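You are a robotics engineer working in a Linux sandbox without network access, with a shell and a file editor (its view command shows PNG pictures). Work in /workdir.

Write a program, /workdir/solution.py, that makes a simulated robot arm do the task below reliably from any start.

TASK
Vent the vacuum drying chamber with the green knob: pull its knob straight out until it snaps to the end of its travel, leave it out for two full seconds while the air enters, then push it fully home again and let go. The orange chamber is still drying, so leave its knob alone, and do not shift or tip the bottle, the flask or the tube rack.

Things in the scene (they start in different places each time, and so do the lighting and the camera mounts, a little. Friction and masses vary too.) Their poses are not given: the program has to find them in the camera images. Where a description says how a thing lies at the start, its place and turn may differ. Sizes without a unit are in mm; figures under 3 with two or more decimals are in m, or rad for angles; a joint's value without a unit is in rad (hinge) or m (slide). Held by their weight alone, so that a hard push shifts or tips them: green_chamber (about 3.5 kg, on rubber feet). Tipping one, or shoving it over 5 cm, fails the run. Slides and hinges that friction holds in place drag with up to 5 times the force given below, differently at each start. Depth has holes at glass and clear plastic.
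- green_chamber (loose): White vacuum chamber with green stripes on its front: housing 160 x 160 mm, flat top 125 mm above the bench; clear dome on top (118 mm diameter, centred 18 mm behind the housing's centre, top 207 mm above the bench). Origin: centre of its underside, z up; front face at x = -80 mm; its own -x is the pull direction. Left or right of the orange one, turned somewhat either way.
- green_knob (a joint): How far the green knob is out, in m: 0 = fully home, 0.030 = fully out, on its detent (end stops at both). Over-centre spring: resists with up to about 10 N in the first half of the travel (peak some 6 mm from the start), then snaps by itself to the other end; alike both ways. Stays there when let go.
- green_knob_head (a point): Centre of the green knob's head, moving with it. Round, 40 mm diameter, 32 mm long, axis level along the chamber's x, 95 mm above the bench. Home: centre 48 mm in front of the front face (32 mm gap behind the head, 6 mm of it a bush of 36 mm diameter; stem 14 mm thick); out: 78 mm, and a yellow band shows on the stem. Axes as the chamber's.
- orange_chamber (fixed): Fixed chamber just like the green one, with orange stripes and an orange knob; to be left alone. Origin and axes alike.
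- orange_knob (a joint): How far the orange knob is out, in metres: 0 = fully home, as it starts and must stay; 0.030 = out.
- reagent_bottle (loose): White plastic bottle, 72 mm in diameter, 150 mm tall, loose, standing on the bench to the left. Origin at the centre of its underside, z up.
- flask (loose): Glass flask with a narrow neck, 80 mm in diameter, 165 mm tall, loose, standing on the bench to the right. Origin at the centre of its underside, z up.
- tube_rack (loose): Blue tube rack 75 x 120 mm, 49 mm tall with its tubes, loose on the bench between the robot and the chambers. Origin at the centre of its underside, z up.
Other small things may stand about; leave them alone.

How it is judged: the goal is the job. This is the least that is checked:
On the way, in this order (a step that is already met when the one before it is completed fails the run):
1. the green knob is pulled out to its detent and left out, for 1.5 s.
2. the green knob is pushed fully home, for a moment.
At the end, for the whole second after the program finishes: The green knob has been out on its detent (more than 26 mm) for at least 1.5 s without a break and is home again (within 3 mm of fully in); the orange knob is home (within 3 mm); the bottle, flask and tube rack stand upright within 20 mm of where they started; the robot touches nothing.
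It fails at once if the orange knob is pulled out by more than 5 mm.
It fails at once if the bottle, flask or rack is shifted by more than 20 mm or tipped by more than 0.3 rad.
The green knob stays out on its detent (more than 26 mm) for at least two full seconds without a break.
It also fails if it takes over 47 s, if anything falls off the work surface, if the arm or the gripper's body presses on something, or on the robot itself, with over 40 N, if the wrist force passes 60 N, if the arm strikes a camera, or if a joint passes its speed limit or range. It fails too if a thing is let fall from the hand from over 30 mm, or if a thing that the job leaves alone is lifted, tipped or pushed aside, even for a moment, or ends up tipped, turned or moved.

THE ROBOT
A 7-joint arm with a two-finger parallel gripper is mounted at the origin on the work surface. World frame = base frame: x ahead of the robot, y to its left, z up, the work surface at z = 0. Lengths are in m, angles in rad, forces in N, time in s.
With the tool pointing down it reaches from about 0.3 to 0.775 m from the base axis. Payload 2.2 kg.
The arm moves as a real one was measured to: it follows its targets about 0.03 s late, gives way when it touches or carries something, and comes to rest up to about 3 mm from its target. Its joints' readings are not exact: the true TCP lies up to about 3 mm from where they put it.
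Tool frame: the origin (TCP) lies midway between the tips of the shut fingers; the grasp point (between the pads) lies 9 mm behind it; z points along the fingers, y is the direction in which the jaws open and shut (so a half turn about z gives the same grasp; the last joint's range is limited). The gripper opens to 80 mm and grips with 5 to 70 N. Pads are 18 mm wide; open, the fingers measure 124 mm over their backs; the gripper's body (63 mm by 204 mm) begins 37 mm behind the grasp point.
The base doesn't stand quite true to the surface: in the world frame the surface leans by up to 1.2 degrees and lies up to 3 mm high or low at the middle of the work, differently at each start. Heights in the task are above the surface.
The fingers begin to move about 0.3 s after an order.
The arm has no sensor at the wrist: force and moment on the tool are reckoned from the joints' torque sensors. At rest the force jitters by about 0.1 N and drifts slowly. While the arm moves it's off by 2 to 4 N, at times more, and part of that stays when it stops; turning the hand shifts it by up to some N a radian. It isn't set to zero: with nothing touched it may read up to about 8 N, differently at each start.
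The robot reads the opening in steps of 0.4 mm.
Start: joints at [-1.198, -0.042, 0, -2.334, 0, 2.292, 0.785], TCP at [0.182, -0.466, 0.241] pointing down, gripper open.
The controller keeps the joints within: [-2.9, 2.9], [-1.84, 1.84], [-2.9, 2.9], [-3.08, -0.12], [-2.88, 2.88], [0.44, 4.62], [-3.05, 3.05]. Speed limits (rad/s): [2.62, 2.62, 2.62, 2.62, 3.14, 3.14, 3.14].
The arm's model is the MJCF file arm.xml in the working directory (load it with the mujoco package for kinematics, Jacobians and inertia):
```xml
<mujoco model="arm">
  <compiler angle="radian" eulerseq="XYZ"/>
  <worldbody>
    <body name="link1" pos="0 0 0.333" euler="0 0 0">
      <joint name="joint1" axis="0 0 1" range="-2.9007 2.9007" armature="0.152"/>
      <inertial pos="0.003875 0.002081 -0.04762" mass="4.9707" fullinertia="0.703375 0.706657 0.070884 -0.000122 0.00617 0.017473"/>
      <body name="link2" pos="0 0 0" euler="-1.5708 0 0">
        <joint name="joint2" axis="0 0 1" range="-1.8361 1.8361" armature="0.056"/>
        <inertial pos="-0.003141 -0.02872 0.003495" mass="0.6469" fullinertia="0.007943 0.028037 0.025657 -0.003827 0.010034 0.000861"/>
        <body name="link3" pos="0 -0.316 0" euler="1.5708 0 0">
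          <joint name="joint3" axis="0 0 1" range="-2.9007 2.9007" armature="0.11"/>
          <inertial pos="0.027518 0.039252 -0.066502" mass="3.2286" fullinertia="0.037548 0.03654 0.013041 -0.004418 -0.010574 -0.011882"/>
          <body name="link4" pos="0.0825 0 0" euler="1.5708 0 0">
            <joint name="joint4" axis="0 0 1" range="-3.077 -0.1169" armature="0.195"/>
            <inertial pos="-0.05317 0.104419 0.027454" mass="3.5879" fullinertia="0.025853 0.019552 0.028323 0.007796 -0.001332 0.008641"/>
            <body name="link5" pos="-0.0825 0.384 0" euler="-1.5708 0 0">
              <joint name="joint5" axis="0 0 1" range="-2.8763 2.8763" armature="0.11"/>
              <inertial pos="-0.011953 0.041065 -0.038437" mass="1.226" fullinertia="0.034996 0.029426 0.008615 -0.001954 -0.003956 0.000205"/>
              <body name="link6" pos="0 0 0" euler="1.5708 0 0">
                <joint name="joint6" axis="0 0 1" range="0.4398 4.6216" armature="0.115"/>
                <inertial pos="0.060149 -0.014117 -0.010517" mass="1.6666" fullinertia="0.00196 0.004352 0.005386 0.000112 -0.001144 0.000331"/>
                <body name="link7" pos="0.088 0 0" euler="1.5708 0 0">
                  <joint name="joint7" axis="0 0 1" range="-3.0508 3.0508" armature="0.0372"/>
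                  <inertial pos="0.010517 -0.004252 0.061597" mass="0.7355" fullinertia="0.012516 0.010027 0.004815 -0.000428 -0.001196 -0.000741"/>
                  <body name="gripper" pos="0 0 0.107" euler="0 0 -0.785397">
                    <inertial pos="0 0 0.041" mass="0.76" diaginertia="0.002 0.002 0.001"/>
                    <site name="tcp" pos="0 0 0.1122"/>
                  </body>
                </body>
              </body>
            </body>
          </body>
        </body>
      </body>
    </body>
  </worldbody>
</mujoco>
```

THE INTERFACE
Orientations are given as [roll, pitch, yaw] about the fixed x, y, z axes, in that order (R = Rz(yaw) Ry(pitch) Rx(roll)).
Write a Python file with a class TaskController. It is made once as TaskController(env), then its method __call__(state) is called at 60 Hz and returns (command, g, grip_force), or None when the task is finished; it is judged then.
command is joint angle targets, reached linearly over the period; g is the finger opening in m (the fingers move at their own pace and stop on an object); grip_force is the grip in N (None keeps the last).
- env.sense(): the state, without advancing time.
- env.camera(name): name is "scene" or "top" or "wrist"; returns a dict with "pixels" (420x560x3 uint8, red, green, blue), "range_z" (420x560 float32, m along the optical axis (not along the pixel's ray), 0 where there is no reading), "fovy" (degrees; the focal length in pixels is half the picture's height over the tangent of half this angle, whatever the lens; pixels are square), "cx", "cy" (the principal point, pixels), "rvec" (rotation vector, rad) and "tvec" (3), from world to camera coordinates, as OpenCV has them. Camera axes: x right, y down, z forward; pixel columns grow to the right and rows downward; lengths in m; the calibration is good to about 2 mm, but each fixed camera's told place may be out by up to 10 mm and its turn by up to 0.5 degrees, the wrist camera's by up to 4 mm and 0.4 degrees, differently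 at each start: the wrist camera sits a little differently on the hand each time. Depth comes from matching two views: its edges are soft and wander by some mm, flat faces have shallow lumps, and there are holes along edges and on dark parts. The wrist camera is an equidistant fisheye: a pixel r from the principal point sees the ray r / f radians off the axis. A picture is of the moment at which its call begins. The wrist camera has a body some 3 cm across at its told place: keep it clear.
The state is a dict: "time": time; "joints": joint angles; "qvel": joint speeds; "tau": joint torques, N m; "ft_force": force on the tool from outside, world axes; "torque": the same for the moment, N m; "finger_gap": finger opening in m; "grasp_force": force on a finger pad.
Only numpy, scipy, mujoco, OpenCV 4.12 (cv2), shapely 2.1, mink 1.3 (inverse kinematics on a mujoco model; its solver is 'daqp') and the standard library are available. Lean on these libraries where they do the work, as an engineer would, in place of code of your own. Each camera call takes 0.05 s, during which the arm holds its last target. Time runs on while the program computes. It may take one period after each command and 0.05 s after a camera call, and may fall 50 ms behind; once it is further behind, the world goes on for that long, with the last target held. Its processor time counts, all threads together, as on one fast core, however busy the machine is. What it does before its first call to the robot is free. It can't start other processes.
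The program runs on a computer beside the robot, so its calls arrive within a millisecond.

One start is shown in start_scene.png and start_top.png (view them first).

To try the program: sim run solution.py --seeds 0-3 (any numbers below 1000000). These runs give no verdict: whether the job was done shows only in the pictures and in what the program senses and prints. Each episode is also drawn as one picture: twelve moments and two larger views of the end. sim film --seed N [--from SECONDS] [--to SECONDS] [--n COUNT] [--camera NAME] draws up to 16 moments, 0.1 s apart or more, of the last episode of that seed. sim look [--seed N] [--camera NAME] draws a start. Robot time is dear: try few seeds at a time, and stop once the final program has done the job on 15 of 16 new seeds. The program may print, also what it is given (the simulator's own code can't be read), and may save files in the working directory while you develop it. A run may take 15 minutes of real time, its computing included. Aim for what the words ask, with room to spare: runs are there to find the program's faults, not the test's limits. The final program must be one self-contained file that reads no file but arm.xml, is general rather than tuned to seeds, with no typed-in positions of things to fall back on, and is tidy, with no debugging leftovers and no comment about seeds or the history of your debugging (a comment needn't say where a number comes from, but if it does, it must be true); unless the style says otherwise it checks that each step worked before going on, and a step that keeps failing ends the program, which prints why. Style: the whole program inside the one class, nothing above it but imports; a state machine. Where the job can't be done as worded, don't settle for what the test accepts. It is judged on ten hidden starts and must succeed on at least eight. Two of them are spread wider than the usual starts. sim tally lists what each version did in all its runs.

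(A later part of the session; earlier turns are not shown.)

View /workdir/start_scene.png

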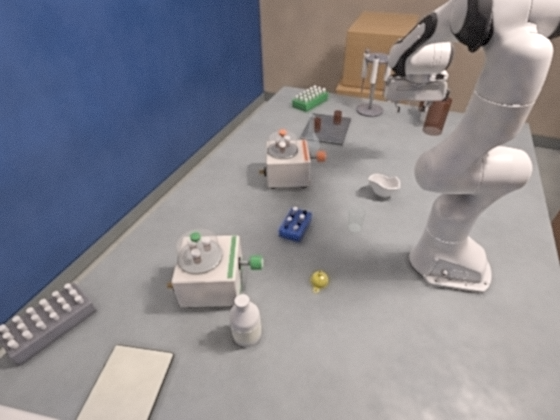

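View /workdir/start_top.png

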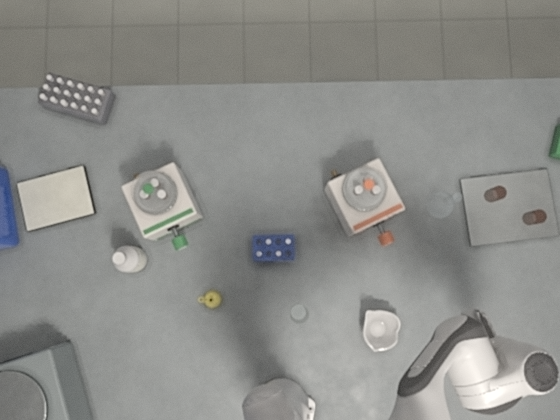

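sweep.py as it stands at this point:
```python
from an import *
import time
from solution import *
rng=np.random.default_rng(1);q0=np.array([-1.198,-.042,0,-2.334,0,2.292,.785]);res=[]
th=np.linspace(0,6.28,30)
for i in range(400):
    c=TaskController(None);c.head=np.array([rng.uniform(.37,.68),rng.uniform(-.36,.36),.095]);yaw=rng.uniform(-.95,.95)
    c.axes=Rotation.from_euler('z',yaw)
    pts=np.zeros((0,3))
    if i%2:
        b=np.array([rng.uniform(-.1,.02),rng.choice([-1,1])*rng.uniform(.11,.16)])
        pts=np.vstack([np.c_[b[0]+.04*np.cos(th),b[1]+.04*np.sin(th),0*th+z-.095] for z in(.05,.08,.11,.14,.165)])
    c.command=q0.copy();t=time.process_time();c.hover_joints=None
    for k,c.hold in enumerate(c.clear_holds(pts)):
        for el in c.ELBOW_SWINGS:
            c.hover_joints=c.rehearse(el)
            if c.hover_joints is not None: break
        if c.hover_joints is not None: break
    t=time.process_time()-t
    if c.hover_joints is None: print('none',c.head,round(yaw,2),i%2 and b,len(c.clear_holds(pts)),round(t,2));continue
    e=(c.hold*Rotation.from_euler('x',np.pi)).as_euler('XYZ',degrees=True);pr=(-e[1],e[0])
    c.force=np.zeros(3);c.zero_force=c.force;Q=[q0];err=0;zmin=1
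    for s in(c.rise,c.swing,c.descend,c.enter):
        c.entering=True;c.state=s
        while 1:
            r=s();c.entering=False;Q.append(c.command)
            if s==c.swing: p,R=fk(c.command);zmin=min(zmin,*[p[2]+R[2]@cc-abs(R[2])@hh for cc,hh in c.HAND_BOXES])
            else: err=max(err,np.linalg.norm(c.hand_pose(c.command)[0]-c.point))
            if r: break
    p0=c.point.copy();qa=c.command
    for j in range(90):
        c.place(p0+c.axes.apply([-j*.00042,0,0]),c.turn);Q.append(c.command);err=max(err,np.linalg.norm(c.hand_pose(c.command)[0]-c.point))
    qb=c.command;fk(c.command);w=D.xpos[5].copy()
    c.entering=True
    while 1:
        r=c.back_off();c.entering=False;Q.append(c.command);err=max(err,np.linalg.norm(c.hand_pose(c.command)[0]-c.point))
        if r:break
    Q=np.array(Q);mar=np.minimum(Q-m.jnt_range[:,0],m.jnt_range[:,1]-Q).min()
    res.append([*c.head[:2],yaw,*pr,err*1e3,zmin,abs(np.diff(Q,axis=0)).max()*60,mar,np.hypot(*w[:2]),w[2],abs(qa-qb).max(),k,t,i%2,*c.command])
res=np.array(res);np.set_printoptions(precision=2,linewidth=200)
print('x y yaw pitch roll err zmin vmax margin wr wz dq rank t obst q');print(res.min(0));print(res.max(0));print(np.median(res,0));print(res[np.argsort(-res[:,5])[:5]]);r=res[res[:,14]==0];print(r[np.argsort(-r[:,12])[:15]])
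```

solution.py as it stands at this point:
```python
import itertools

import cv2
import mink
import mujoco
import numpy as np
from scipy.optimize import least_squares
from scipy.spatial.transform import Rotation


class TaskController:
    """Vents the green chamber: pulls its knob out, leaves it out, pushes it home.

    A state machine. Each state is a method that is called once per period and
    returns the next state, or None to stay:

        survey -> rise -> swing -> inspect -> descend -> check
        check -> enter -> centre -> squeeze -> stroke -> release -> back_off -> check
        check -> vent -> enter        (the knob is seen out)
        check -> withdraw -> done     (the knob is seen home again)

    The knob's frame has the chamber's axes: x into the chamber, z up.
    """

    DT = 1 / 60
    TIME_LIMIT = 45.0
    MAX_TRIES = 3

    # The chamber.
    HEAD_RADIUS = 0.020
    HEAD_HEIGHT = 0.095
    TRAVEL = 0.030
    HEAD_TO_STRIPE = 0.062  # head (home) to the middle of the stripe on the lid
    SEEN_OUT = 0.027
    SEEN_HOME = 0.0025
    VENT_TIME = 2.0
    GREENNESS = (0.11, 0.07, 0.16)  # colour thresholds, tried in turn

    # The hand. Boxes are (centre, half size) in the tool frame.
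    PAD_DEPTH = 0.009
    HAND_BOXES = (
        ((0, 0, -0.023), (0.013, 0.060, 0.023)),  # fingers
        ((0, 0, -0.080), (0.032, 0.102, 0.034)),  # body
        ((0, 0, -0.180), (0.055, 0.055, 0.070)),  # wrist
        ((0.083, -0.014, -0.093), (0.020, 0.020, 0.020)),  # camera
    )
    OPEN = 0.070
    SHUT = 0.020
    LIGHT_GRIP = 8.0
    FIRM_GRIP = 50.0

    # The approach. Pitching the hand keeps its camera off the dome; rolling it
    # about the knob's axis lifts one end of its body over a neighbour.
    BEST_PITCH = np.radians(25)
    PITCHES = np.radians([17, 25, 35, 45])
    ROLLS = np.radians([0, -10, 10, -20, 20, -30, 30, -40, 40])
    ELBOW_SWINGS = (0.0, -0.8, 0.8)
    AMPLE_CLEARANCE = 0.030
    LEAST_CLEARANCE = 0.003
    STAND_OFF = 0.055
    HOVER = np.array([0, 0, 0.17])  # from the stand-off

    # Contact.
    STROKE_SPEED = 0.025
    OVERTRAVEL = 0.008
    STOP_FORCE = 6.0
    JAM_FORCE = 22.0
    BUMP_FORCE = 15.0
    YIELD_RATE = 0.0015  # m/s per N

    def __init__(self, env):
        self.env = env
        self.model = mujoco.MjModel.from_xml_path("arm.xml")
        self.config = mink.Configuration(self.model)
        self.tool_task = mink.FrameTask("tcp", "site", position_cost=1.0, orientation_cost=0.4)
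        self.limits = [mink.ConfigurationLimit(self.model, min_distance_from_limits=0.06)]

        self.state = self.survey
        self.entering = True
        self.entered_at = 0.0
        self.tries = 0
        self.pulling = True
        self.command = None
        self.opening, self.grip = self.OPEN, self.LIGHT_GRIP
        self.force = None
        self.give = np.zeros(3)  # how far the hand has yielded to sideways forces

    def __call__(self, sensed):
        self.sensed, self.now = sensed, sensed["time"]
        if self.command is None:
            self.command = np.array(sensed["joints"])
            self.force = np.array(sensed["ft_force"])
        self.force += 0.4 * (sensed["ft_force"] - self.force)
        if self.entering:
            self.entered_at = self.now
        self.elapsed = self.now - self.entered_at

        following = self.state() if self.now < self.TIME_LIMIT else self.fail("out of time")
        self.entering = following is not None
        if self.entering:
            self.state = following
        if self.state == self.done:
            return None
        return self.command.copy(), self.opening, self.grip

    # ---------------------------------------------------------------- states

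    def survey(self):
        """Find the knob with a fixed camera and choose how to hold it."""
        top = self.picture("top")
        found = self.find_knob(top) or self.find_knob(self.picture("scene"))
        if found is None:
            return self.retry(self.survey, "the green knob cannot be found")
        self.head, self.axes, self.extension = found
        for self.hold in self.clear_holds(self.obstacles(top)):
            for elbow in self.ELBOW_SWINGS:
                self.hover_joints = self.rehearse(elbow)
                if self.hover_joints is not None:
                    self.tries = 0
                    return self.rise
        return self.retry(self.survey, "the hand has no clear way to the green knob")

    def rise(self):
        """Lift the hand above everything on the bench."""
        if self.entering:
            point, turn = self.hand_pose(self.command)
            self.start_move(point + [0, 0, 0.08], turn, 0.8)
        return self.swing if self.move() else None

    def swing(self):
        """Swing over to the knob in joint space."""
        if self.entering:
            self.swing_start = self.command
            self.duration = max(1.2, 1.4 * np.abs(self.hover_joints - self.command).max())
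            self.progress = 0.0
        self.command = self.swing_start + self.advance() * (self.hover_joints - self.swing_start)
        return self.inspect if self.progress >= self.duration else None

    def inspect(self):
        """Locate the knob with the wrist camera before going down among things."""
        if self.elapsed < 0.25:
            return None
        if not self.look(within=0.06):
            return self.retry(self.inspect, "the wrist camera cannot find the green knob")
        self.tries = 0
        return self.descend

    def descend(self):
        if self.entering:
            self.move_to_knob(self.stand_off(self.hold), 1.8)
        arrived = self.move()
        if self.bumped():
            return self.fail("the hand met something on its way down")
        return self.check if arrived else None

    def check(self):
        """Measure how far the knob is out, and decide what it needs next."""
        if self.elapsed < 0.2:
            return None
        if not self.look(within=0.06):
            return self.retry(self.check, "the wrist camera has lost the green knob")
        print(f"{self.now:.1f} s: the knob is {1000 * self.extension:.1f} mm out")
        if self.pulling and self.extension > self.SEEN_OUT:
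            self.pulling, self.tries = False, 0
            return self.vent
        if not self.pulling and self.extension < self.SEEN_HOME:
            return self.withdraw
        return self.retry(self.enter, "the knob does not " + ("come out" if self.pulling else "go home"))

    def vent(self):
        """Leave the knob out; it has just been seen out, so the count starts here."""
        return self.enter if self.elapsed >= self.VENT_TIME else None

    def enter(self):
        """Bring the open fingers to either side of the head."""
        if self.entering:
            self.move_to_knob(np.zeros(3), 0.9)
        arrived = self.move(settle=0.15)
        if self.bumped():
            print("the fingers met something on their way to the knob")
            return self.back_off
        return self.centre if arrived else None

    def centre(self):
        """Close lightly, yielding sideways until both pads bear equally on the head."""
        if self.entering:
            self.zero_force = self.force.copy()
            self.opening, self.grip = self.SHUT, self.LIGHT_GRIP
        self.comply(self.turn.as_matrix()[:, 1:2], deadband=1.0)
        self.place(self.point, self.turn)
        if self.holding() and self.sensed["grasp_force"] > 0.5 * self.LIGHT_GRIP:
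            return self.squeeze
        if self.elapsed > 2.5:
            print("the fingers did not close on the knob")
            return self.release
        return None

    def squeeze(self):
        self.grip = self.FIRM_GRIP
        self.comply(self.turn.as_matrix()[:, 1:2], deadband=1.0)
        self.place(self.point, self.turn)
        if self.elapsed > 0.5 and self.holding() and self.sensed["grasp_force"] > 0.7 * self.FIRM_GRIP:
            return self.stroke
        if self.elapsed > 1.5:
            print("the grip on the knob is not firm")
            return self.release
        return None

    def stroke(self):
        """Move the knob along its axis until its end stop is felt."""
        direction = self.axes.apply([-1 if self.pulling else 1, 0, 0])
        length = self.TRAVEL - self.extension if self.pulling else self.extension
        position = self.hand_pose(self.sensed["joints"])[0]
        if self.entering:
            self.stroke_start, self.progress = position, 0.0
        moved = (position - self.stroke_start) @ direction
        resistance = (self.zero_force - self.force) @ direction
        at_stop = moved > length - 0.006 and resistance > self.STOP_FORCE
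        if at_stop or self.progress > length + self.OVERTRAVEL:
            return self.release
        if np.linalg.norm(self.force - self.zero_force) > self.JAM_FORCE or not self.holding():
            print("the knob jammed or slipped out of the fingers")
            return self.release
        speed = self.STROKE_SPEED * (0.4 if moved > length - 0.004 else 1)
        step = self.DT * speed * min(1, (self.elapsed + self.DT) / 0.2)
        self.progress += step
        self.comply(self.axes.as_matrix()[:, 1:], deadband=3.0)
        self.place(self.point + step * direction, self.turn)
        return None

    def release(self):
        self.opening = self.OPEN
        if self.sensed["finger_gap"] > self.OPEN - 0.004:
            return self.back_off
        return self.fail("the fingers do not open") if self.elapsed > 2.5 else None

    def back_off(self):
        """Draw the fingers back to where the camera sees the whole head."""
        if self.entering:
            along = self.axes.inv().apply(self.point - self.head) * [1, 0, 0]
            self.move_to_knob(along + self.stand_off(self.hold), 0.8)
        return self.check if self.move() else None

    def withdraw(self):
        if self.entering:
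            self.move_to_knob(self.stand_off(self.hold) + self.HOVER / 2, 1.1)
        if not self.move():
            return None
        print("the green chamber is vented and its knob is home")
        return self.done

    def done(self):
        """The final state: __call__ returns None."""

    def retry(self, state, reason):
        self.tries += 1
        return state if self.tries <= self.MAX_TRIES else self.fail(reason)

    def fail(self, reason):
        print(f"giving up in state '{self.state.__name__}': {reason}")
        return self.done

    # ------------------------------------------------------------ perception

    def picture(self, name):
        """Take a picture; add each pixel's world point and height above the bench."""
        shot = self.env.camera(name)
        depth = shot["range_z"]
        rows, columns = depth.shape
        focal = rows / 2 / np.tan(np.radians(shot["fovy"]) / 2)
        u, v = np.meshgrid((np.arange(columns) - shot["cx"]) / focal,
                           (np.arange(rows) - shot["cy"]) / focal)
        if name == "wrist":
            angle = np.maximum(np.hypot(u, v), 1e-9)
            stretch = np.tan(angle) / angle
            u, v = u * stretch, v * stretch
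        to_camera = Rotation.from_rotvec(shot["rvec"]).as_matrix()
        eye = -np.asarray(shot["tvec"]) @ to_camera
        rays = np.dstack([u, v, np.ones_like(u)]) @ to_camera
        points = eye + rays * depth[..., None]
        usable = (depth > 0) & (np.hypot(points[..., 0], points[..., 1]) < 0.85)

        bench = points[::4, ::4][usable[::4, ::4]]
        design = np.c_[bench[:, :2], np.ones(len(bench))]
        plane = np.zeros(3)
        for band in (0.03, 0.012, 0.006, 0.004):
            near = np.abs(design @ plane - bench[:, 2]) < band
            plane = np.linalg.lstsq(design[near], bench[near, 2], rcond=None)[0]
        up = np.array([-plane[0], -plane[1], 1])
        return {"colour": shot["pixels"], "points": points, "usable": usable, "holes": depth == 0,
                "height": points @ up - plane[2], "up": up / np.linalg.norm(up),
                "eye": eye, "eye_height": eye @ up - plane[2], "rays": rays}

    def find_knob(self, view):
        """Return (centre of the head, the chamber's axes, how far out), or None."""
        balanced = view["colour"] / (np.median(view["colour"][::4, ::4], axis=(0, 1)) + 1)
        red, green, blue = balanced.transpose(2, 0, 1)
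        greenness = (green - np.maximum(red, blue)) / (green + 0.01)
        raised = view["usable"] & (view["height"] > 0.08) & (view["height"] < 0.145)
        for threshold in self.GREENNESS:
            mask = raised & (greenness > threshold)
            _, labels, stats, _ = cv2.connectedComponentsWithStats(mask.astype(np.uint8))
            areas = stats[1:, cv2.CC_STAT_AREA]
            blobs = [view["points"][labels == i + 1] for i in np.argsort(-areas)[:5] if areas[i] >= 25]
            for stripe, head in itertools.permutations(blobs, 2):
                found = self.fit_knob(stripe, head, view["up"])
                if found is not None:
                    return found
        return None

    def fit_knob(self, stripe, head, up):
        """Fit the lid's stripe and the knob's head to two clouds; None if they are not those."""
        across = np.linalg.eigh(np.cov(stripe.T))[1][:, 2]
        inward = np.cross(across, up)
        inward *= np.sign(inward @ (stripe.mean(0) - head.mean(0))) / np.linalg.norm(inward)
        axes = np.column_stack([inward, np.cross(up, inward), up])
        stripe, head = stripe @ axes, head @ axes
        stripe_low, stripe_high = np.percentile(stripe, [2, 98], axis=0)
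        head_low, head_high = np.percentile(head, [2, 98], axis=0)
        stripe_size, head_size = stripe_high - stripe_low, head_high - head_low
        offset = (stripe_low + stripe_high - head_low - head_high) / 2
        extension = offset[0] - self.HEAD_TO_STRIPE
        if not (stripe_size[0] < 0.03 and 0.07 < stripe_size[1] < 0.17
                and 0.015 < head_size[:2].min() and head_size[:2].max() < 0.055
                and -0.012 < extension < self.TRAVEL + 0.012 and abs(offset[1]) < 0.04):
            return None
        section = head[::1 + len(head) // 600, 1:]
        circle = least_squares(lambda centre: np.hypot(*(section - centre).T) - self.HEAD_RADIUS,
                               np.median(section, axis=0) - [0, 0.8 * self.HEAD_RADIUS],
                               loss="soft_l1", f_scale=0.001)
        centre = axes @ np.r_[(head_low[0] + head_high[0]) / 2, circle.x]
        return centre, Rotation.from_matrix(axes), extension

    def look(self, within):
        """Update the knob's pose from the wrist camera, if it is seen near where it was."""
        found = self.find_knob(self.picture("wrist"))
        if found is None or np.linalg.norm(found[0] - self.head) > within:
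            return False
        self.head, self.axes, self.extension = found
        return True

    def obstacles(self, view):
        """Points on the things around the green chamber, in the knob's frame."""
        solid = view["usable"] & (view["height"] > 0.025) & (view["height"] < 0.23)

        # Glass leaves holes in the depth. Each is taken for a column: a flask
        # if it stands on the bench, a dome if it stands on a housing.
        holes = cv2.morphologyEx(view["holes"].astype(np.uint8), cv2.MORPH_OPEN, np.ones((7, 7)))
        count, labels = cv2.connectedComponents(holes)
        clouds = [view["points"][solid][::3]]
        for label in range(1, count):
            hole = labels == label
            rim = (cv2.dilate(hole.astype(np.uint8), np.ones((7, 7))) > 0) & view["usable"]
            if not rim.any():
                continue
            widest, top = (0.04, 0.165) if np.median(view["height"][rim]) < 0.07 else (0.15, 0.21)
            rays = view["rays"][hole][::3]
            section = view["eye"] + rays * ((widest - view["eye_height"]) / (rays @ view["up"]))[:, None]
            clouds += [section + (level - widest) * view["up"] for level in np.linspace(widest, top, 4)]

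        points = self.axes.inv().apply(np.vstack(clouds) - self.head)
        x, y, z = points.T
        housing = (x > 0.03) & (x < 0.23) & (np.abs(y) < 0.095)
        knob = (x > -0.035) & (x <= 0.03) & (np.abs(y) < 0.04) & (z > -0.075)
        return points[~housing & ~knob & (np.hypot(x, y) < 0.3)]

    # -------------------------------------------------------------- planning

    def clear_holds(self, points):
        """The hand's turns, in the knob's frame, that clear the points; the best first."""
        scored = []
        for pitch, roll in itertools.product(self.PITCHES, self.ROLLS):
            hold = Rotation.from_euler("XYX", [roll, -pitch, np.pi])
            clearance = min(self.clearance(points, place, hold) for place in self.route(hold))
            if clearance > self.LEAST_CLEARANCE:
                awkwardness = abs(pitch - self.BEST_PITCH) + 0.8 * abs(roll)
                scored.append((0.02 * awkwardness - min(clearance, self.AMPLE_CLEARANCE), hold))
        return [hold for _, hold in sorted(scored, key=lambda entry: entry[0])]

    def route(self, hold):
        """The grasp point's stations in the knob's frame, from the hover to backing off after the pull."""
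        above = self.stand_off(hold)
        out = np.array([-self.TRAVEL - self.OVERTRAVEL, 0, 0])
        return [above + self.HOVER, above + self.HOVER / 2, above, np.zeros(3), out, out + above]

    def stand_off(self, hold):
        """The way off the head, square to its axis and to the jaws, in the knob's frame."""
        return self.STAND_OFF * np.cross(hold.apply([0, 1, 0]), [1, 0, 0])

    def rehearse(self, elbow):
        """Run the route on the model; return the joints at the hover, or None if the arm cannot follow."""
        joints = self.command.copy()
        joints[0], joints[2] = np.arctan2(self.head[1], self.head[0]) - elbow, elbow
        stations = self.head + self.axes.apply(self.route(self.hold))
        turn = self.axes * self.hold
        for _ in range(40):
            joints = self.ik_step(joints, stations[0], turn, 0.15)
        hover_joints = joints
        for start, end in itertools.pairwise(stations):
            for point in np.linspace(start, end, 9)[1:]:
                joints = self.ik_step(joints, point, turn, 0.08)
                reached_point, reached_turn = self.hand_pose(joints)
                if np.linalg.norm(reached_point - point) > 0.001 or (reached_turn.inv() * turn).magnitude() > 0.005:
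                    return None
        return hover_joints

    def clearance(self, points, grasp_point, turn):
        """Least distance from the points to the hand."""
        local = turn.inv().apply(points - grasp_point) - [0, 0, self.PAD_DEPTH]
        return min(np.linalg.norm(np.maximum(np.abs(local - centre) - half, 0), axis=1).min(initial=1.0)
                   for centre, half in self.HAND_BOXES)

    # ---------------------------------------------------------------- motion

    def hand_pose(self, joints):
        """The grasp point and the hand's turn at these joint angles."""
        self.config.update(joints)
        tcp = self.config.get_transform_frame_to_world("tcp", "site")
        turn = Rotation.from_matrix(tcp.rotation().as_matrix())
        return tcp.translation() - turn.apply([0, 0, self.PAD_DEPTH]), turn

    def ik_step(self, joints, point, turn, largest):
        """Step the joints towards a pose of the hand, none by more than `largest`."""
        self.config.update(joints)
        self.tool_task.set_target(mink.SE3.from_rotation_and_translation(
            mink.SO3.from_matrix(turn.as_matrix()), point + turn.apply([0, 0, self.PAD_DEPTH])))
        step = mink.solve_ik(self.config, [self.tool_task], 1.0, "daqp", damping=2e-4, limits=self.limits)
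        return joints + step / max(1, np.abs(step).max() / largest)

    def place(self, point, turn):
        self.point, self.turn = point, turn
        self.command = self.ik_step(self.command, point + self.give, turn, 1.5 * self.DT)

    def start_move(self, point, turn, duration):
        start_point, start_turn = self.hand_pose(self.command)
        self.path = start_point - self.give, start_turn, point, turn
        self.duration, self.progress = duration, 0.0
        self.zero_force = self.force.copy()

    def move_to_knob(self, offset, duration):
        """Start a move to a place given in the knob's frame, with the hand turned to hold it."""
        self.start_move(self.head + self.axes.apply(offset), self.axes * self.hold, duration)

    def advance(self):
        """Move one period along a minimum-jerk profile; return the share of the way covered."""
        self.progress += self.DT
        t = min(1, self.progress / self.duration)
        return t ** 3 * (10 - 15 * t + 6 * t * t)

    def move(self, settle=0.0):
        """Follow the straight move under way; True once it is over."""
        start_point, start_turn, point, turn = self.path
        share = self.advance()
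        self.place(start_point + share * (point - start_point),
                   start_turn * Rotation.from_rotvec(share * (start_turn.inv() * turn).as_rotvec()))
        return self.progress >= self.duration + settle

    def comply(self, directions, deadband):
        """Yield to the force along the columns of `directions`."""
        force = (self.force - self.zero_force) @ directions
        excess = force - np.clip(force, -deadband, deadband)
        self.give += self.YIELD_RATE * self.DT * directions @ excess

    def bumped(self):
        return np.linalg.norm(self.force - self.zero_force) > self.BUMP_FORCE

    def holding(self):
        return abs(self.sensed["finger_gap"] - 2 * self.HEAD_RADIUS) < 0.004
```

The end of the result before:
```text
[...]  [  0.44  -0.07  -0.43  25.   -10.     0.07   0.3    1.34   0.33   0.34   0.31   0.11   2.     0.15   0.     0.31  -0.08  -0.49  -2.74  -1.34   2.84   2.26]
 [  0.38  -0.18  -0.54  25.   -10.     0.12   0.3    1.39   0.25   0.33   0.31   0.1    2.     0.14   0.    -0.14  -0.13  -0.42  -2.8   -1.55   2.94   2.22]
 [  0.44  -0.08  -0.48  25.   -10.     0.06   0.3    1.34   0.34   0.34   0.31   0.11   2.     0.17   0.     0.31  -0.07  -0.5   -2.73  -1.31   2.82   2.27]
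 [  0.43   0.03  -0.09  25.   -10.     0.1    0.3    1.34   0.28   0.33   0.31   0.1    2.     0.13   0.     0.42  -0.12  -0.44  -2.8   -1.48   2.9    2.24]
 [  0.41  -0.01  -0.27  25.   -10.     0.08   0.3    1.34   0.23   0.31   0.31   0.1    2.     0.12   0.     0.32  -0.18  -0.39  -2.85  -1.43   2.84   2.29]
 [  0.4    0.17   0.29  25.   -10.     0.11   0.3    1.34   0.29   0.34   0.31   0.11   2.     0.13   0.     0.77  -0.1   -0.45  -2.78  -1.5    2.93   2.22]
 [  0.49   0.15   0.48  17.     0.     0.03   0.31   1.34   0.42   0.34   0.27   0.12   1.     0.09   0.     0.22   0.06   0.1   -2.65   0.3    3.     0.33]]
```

```bash
cd /workdir; cat > devtail.py <<'E'

import pickle, time as _t
_Base = TaskController
class TaskController(_Base):
    def __init__(s, env):
        super().__init__(env); s.log=[]; s.looks=[]; s.first=None
    def look(s, within):
        r=super().look(within); s.looks.append((s.now,r,s.head.copy(),s.axes.as_euler('xyz',degrees=True),s.extension)); return r
    def clear_holds(s, pts):
        s.pts=pts; return super().clear_holds(pts)
    def __call__(s, st):
        name=s.state.__name__
        r=super().__call__(st)
        if name!='survey':
            F=s.axes.inv().apply(st['ft_force']-s.zero_force)
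            s.log.append((st['time'],name,s.hand_pose(st['joints'])[0],s.hand_pose(s.command)[0],F,st['finger_gap'],st['grasp_force'],s.give.copy()))
        if r is None and s.looks:
            e=(s.hold*Rotation.from_euler('x',np.pi)).as_euler('XYZ',degrees=True)
            L=[l for l in s.looks[1:] if l[1]]
            home=[l[2]+Rotation.from_euler('xyz',l[3],degrees=True).apply([l[4],0,0]) for l in L]
            print('DEV knob',home[0].round(3),'yaw %.0f roll %.0f pitch %.0f'%(L[0][3][2],e[0],-e[1]),'clear %.0f'%(1e3*min(s.clearance(s.pts,p,s.hold) for p in s.route(s.hold))),
                  'chamber moved mm %.1f deg %.2f'%(1e3*np.linalg.norm(home[-1]-home[0]),L[-1][3][2]-L[0][3][2]),'give',(1e3*s.axes.inv().apply(s.give)).round(1),'misses',sum(not l[1] for l in s.looks))
            pickle.dump((s.log,s.axes.as_matrix(),home[0]),open('data/run_%.3f_%.3f.pkl'%tuple(home[0][:2]),'wb'))
        return r
E
cat > plot.py <<'E'
import pickle,glob,sys,os,numpy as np,cv2
fs=sorted(glob.glob('data/run_*'),key=os.path.getmtime)[-int(sys.argv[1]):]
ims=[]
for fn in fs:
    log,R,h=pickle.load(open(fn,'rb'));log=[l for l in log if l[1] not in('rise','swing','inspect')]
    t=np.array([l[0] for l in log]);im=np.full((400,1800,3),255,'u1');X=(t-t[0])/(t[-1]-t[0])*1790
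    for v in range(-40,41,5): cv2.line(im,(0,130-v*6),(1800,130-v*6),(225,225,225) if v else (120,120,120));cv2.putText(im,str(v),(0,130-v*6),0,.35,0)
    def pl(y,c,k=1): cv2.polylines(im,[np.c_[X,130-np.clip(y,-45,21)*6].astype('i4')],False,c,k)
    F=np.array([l[4] for l in log]);P=(np.array([l[2] for l in log])-h)@R*1e3;C=(np.array([l[3] for l in log])-h)@R*1e3
    pl(F[:,0],(0,0,255),2);pl(F[:,1],(0,170,0),2);pl(F[:,2],(255,0,0),2);pl(P[:,0],(0,0,0));pl(C[:,0],(150,150,150));pl(P[:,1],(0,200,200));pl(-np.array([l[5] for l in log])*500,(200,0,200));pl(np.array([l[6] for l in log])/5,(200,200,0))
    for i,l in enumerate(log):
        if i==0 or l[1]!=log[i-1][1]: cv2.line(im,(int(X[i]),0),(int(X[i]),400),(200,200,200));cv2.putText(im,'%s %.1f'%(l[1],l[0]),(int(X[i]),370+12*(i%3)),0,.4,0)
    cv2.putText(im,fn,(30,12),0,.5,0);ims.append(im)
cv2.imwrite('m.png',np.vstack(ims))
E
cat solution.py devtail.py > dev.py; sim run dev.py --seeds 0-2; python plot.py 3
```

View /workdir/m.png

```text
seed 0: ran (21.5 s)
  peaks (forces smoothed over 0.04 s; joint_speed as a share of its limit): {'wrist_N': 9.51, 'joint_speed': 0.52}
  printed:
    5.5 s: the knob is -1.4 mm out
    11.2 s: the knob is 28.6 mm out
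    19.1 s: the knob is -1.3 mm out
    the green chamber is vented and its knob is home
    DEV knob [0.526 0.259 0.104] yaw 13 roll 0 pitch 25 clear 95 chamber moved mm 1.5 deg 0.36 give [ 0.   0.4 -0.6] misses 0
seed 1: ran (20.63 s)
  peaks (forces smoothed over 0.04 s; joint_speed as a share of its limit): {'wrist_N': 7.01, 'joint_speed': 0.52}
  printed:
    4.7 s: the knob is -1.0 mm out
    10.5 s: the knob is 29.2 mm out
    18.2 s: the knob is -0.7 mm out
    the green chamber is vented and its knob is home
    DEV knob [ 0.455 -0.136  0.097] yaw 28 roll 0 pitch 25 clear 60 chamber moved mm 1.2 deg -0.40 give [ 0.  -0.5 -0.7] misses 0
seed 2: ran (21.2 s)
  peaks (forces smoothed over 0.04 s; joint_speed as a share of its limit): {'wrist_N': 9.43, 'joint_speed': 0.52}
  printed:
    5.3 s: the knob is -0.9 mm out
    11.0 s: the knob is 29.2 mm out
    18.8 s: the knob is -0.8 mm out
    the green chamber is vented and its knob is home
    DEV knob [0.556 0.18  0.097] yaw -18 roll 0 pitch 25 clear 107 chamber moved mm 1.2 deg 0.35 give [0.  0.2 0.1] misses 0
seed 0 drawn, picture: /workdir/pics/film_9_0.png
seed 1 drawn, picture: /workdir/pics/film_9_1.png
seed 2 drawn, picture: /workdir/pics/film_9_2.png
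3 run
```

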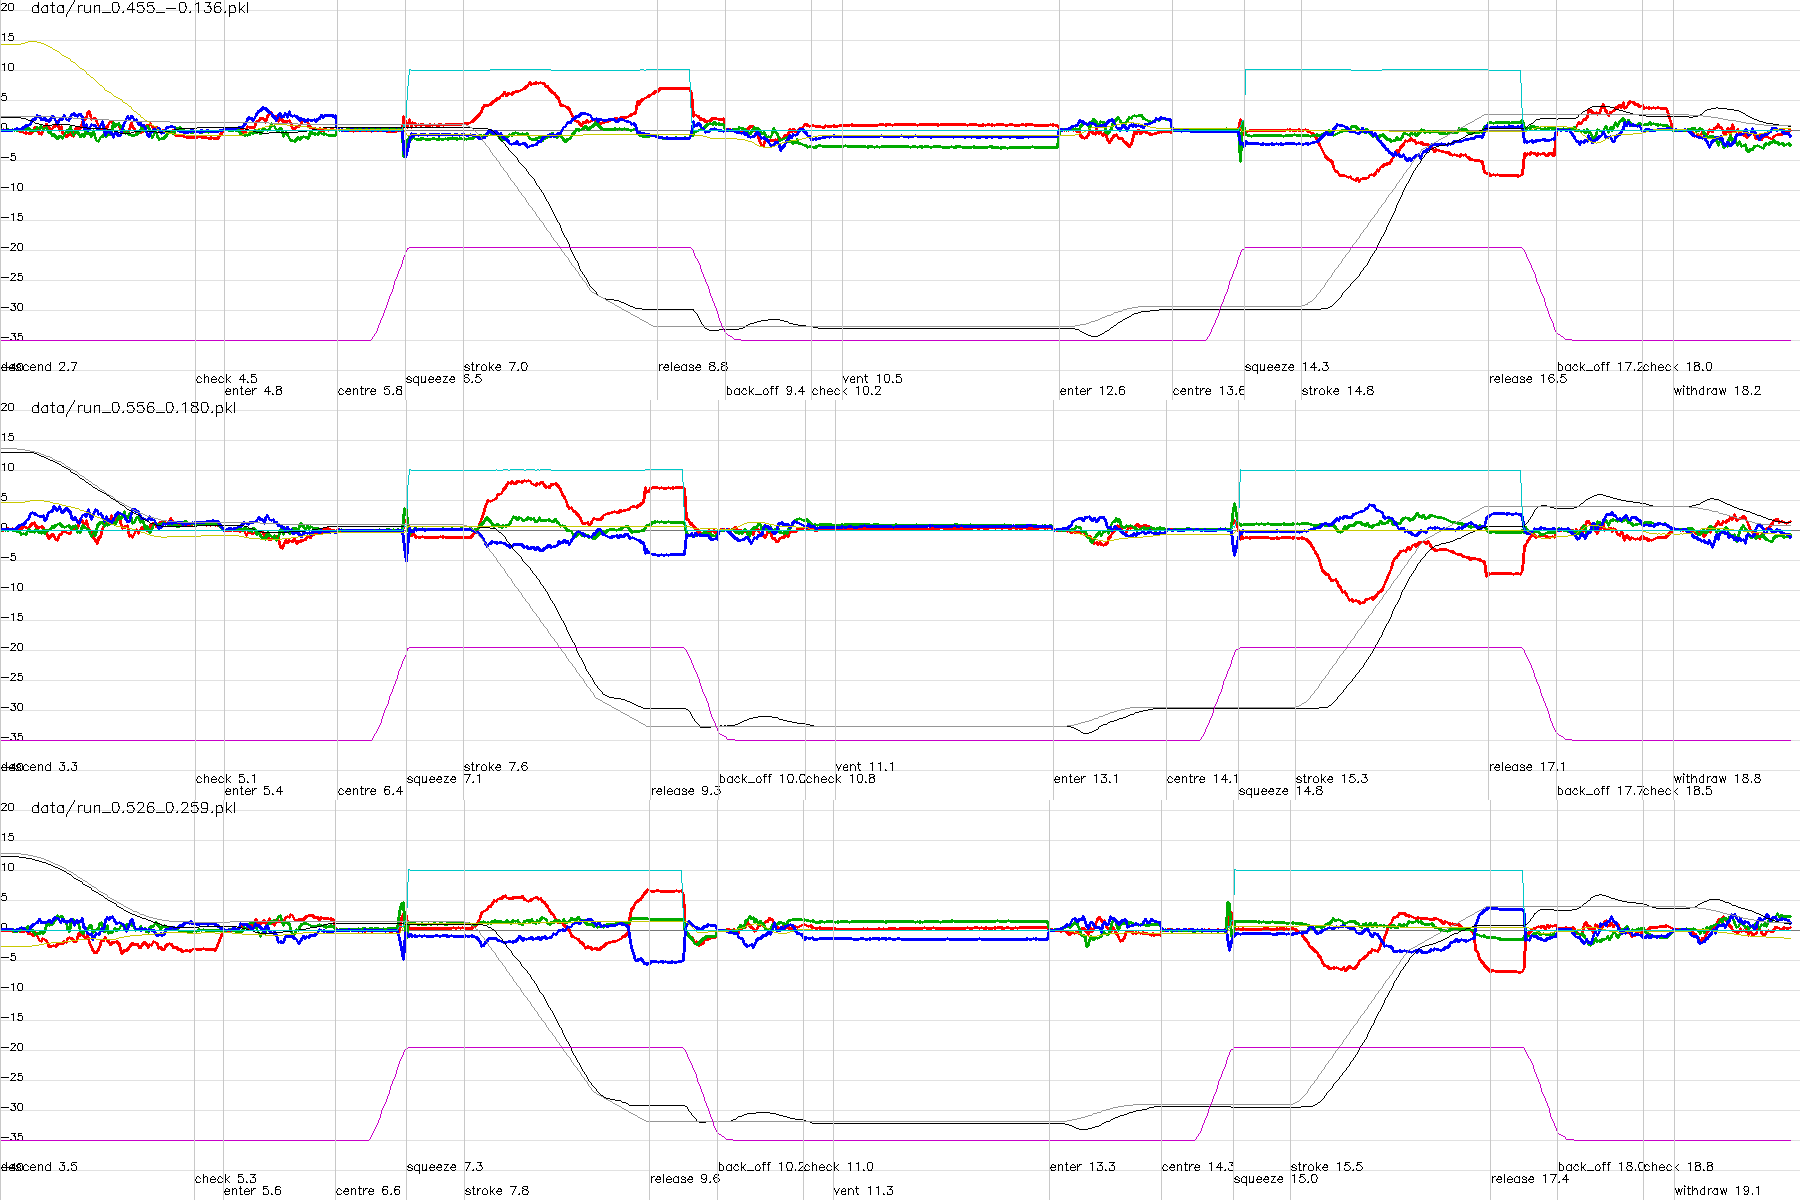

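```bash
cd /workdir; python - <<'E'
s=open('solution.py').read()
def rep(a,b,n=1):
    global s
    assert s.count(a)==n,a
    s=s.replace(a,b)
rep('''        """Close lightly, yielding sideways until both pads bear equally on the head."""
        if self.entering:
            self.zero_force = self.force.copy()
            self.opening, self.grip = self.SHUT, self.LIGHT_GRIP
''','''        """Close slowly and lightly, yielding sideways until both pads bear on the head."""
        if self.entering:
            self.zero_force = self.force.copy()
        self.opening = max(self.SHUT, self.NEARLY_TOUCHING - self.CLOSING_SPEED * self.elapsed)
        self.grip = self.LIGHT_GRIP
''')
rep('''        if self.elapsed > 2.5:
            print("the fingers did not close''','''        if self.elapsed > 3.0:
            print("the fingers did not close''')
rep("        self.grip = self.FIRM_GRIP\n","        self.opening, self.grip = self.SHUT, self.FIRM_GRIP\n")
rep("    SHUT = 0.020\n","    NEARLY_TOUCHING = 0.052\n    SHUT = 0.020\n    CLOSING_SPEED = 0.012\n")
rep("YIELD_RATE = 0.0015","YIELD_RATE = 0.003")
rep("HEAD_TO_STRIPE = 0.062  # head (home) to the middle of the stripe on the lid","HEAD_TO_STRIPE = 0.061  # head (home) to the stripe on the lid, as the wrist camera sees it")
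rep("    HEAD_HEIGHT = 0.095\n","")
rep('''        """Leave the knob out; it has just been seen out, so the count starts here."""
        return self.enter if self.elapsed >= self.VENT_TIME else None
''','''        """Leave the knob out, untouched, while the air enters."""
        return self.enter if self.now - self.let_go_at >= self.VENT_TIME else None
''')
rep('''        if self.sensed["finger_gap"] > self.OPEN - 0.004:
''','''        if self.sensed["finger_gap"] > self.OPEN - 0.004:
            self.let_go_at = self.now
''')
rep("        self.entered_at = 0.0\n","        self.entered_at = 0.0\n        self.let_go_at = 0.0\n")
rep('''        for self.hold in self.clear_holds(self.obstacles(top)):
            for elbow in self.ELBOW_SWINGS:
                self.hover_joints = self.rehearse(elbow)
                if self.hover_joints is not None:
                    self.tries = 0
                    return self.rise
''','''        for hold, elbow in itertools.product(self.clear_holds(self.obstacles(top)), self.ELBOW_SWINGS):
            hover_joints = self.rehearse(hold, elbow)
            if hover_joints is not None:
                self.hold, self.hover_joints, self.tries = hold, hover_joints, 0
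                return self.rise
''')
rep("def rehearse(self, elbow):","def rehearse(self, hold, elbow):")
rep('''self.route(self.hold))
        turn = self.axes * self.hold
''','''self.route(hold))
        turn = self.axes * hold
''')
rep("self.look(within=0.06)","self.look()",2)
rep("def look(self, within):","def look(self):")
rep("> within:","> self.TRAVEL + 0.03:")
open('solution.py','w').write(s)
E
sed -i 's/def look(s, within)/def look(s)/;s/look(within)/look()/' devtail.py; sed -i 's/c.rehearse(el)/c.rehearse(c.hold,el)/' sweep.py off.py
cat solution.py devtail.py > dev.py; sim run dev.py --seeds 21,26,35,34 || true; python plot.py 4
```

View /workdir/m.png

```text
seed 21: ran (21.97 s)
  peaks (forces smoothed over 0.04 s; joint_speed as a share of its limit): {'wrist_N': 7.39, 'joint_speed': 0.52}
  printed:
    5.6 s: the knob is 0.3 mm out
    12.2 s: the knob is 30.0 mm out
    19.5 s: the knob is -0.0 mm out
    the green chamber is vented and its knob is home
    DEV knob [0.5   0.277 0.097] yaw -10 roll 0 pitch 25 clear 30 chamber moved mm 0.1 deg 0.05 give [ 0.   1.3 -0. ] misses 0
seed 26: ran (21.32 s, 0.05 s of it while the program computed)
  peaks (forces smoothed over 0.04 s; joint_speed as a share of its limit): {'wrist_N': 8.02, 'joint_speed': 0.52}
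  printed:
    5.2 s: the knob is 0.2 mm out
    11.6 s: the knob is 30.4 mm out
    18.9 s: the knob is 0.3 mm out
    the green chamber is vented and its knob is home
    DEV knob [0.567 0.093 0.094] yaw 1 roll 0 pitch 25 clear 34 chamber moved mm 0.1 deg -0.01 give [-0.   0.  -0.6] misses 0
seed 35: ran (22.35 s)
  peaks (forces smoothed over 0.04 s; joint_speed as a share of its limit): {'wrist_N': 7.84, 'joint_speed': 0.43}
  printed:
    5.5 s: the knob is 0.3 mm out
    12.3 s: the knob is 30.3 mm out
    19.9 s: the knob is 0.1 mm out
    the green chamber is vented and its knob is home
    DEV knob [ 0.484 -0.215  0.092] yaw 48 roll 0 pitch 25 clear 69 chamber moved mm 0.2 deg 0.04 give [ 0.   0.9 -0. ] misses 0
seed 34: ran (21.91 s, 0.07 s of it while the program computed)
  peaks (forces smoothed over 0.04 s; joint_speed as a share of its limit): {'wrist_N': 9.7, 'joint_speed': 0.52}
  printed:
    5.6 s: the knob is -0.2 mm out
    12.1 s: the knob is 29.9 mm out
    19.5 s: the knob is -0.3 mm out
    the green chamber is vented and its knob is home
    DEV knob [0.377 0.245 0.095] yaw 10 roll -10 pitch 25 clear 42 chamber moved mm 0.1 deg -0.02 give [ 0.  -1.5 -0.6] misses 0
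seed 21 drawn, picture: /workdir/pics/film_13_21.png
seed 26 drawn, picture: /workdir/pics/film_13_26.png
seed 34 drawn, picture: /workdir/pics/film_13_34.png
seed 35 drawn, picture: /workdir/pics/film_13_35.png
4 run
```

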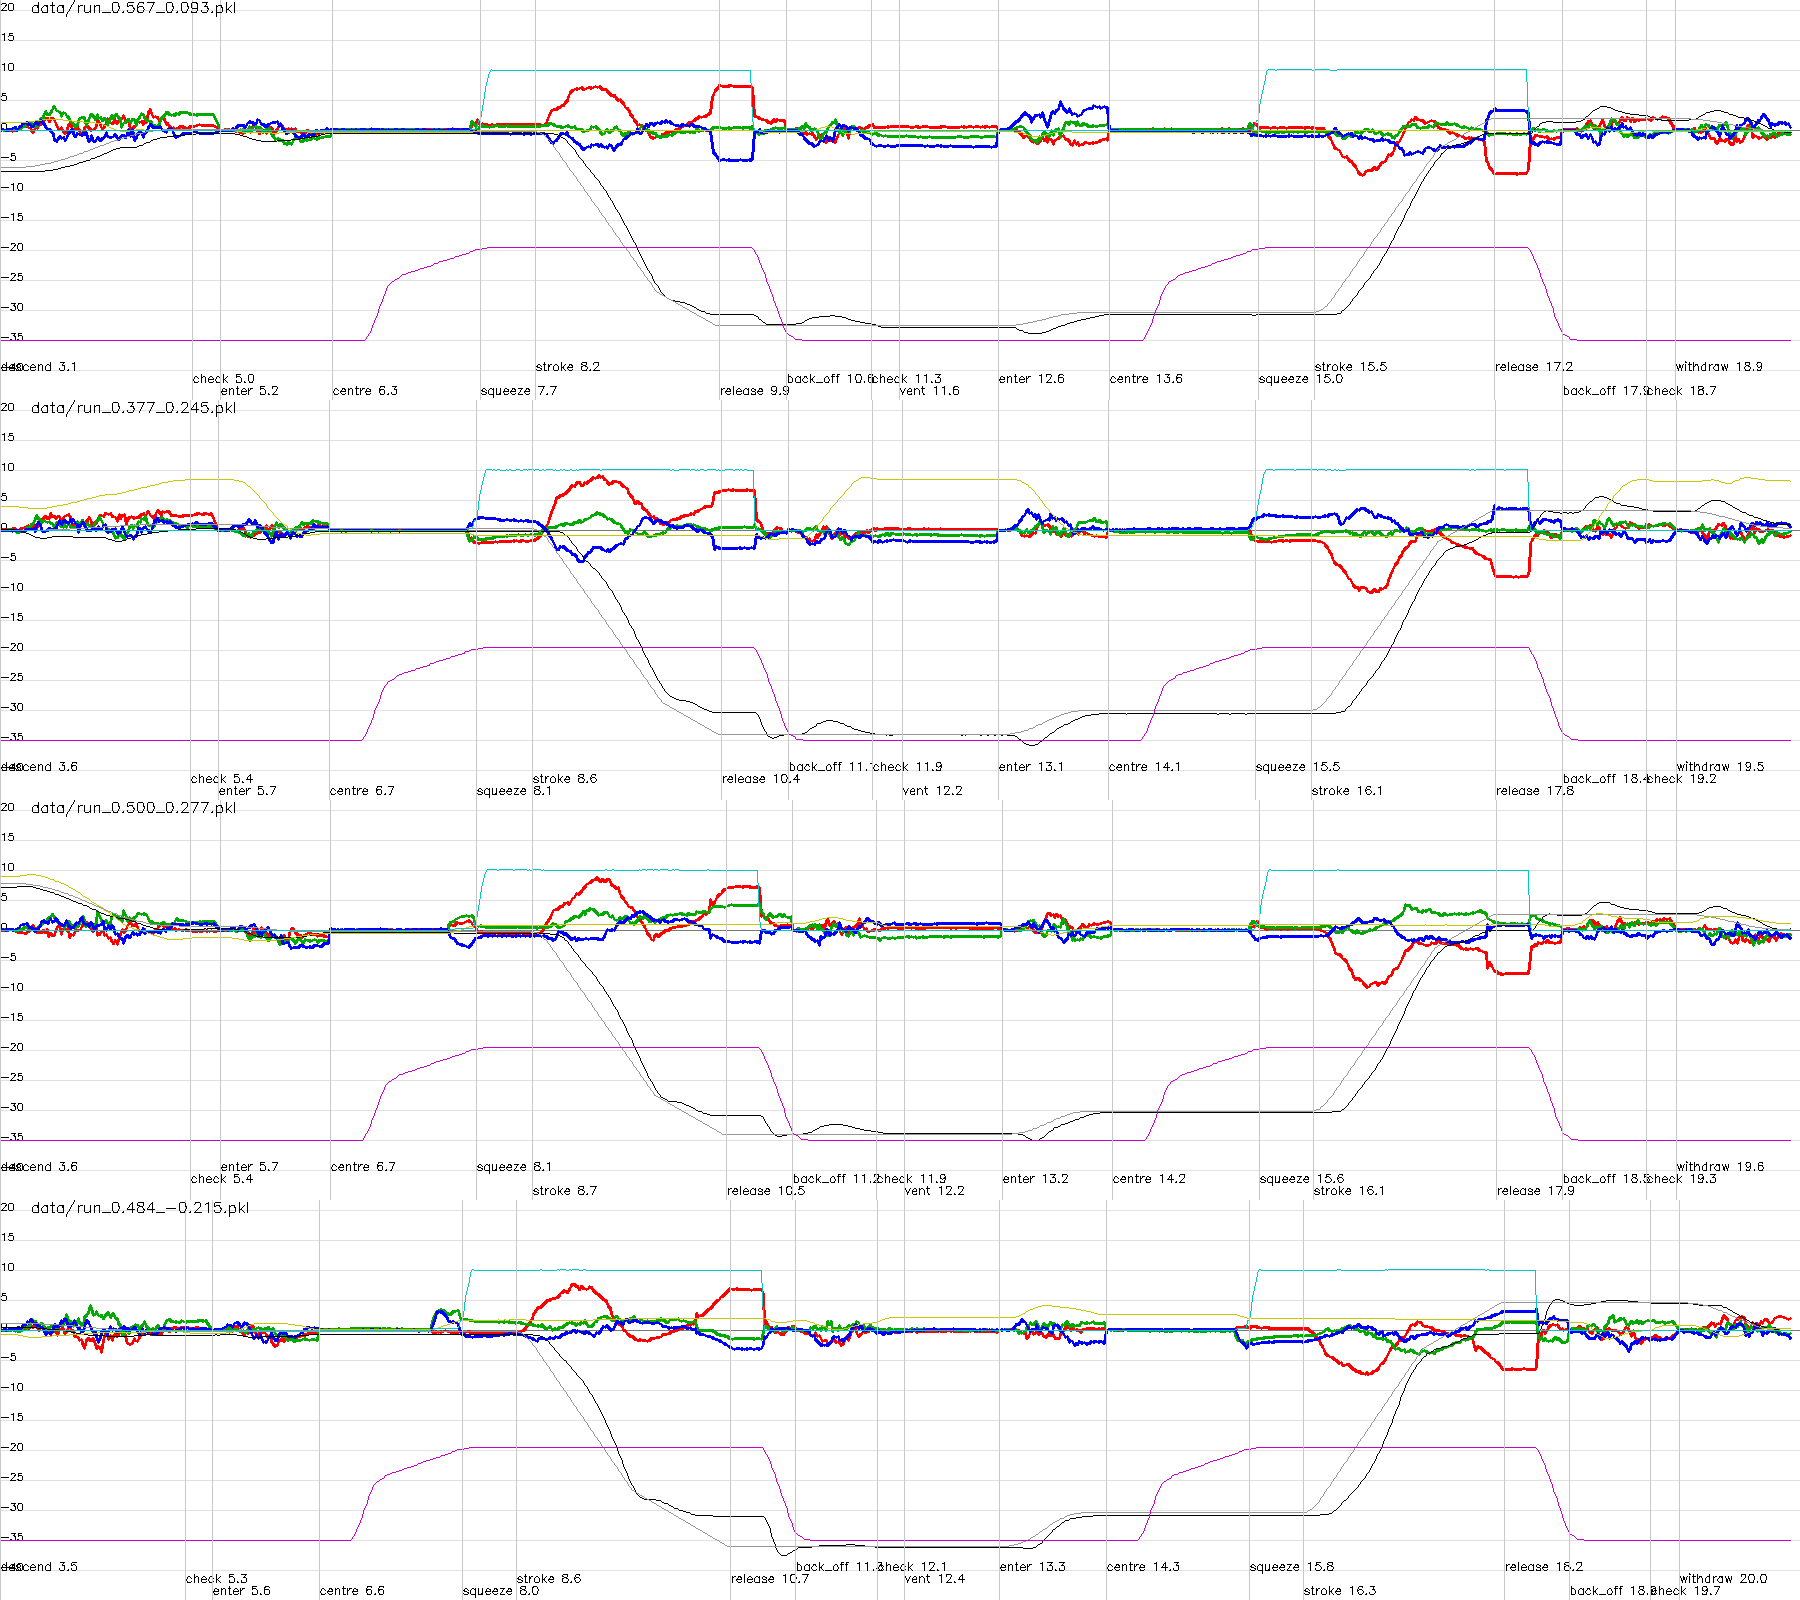

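```bash
cd /workdir; cat solution.py devtail.py > dev.py; cat >> dev.py <<'E'
_B2=TaskController
class TaskController(_B2):
    def clear_holds(s,pts):
        if s.head[1]>0: s.PITCHES=np.radians([17]); s.ROLLS=np.radians([40,-40])
        else: s.PITCHES=np.radians([45]); s.ROLLS=np.radians([30,-30])
        return super().clear_holds(pts)
E
sim run dev.py --seeds 25,27
```

View /workdir/pics/film_13_21.png

```text
seed 25: ran (22.12 s)
  peaks (forces smoothed over 0.04 s; joint_speed as a share of its limit): {'wrist_N': 11.14, 'joint_speed': 0.51}
  printed:
    5.5 s: the knob is -0.2 mm out
    12.1 s: the knob is 29.9 mm out
    19.7 s: the knob is -0.4 mm out
    the green chamber is vented and its knob is home
    DEV knob [0.468 0.145 0.097] yaw -21 roll 40 pitch 17 clear 59 chamber moved mm 0.1 deg 0.01 give [-0.  -0.3 -0.8] misses 0
seed 27: ran (21.73 s)
  peaks (forces smoothed over 0.04 s; joint_speed as a share of its limit): {'wrist_N': 10.94, 'joint_speed': 0.42}
  printed:
    5.4 s: the knob is 0.7 mm out
    11.9 s: the knob is 29.8 mm out
    19.3 s: the knob is 0.6 mm out
    the green chamber is vented and its knob is home
    DEV knob [ 0.472 -0.139  0.093] yaw -18 roll 30 pitch 45 clear 29 chamber moved mm 0.8 deg -0.15 give [0.  3.4 1.6] misses 0
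seed 25 drawn, picture: /workdir/pics/film_15_25.png
seed 27 drawn, picture: /workdir/pics/film_15_27.png
2 run
```

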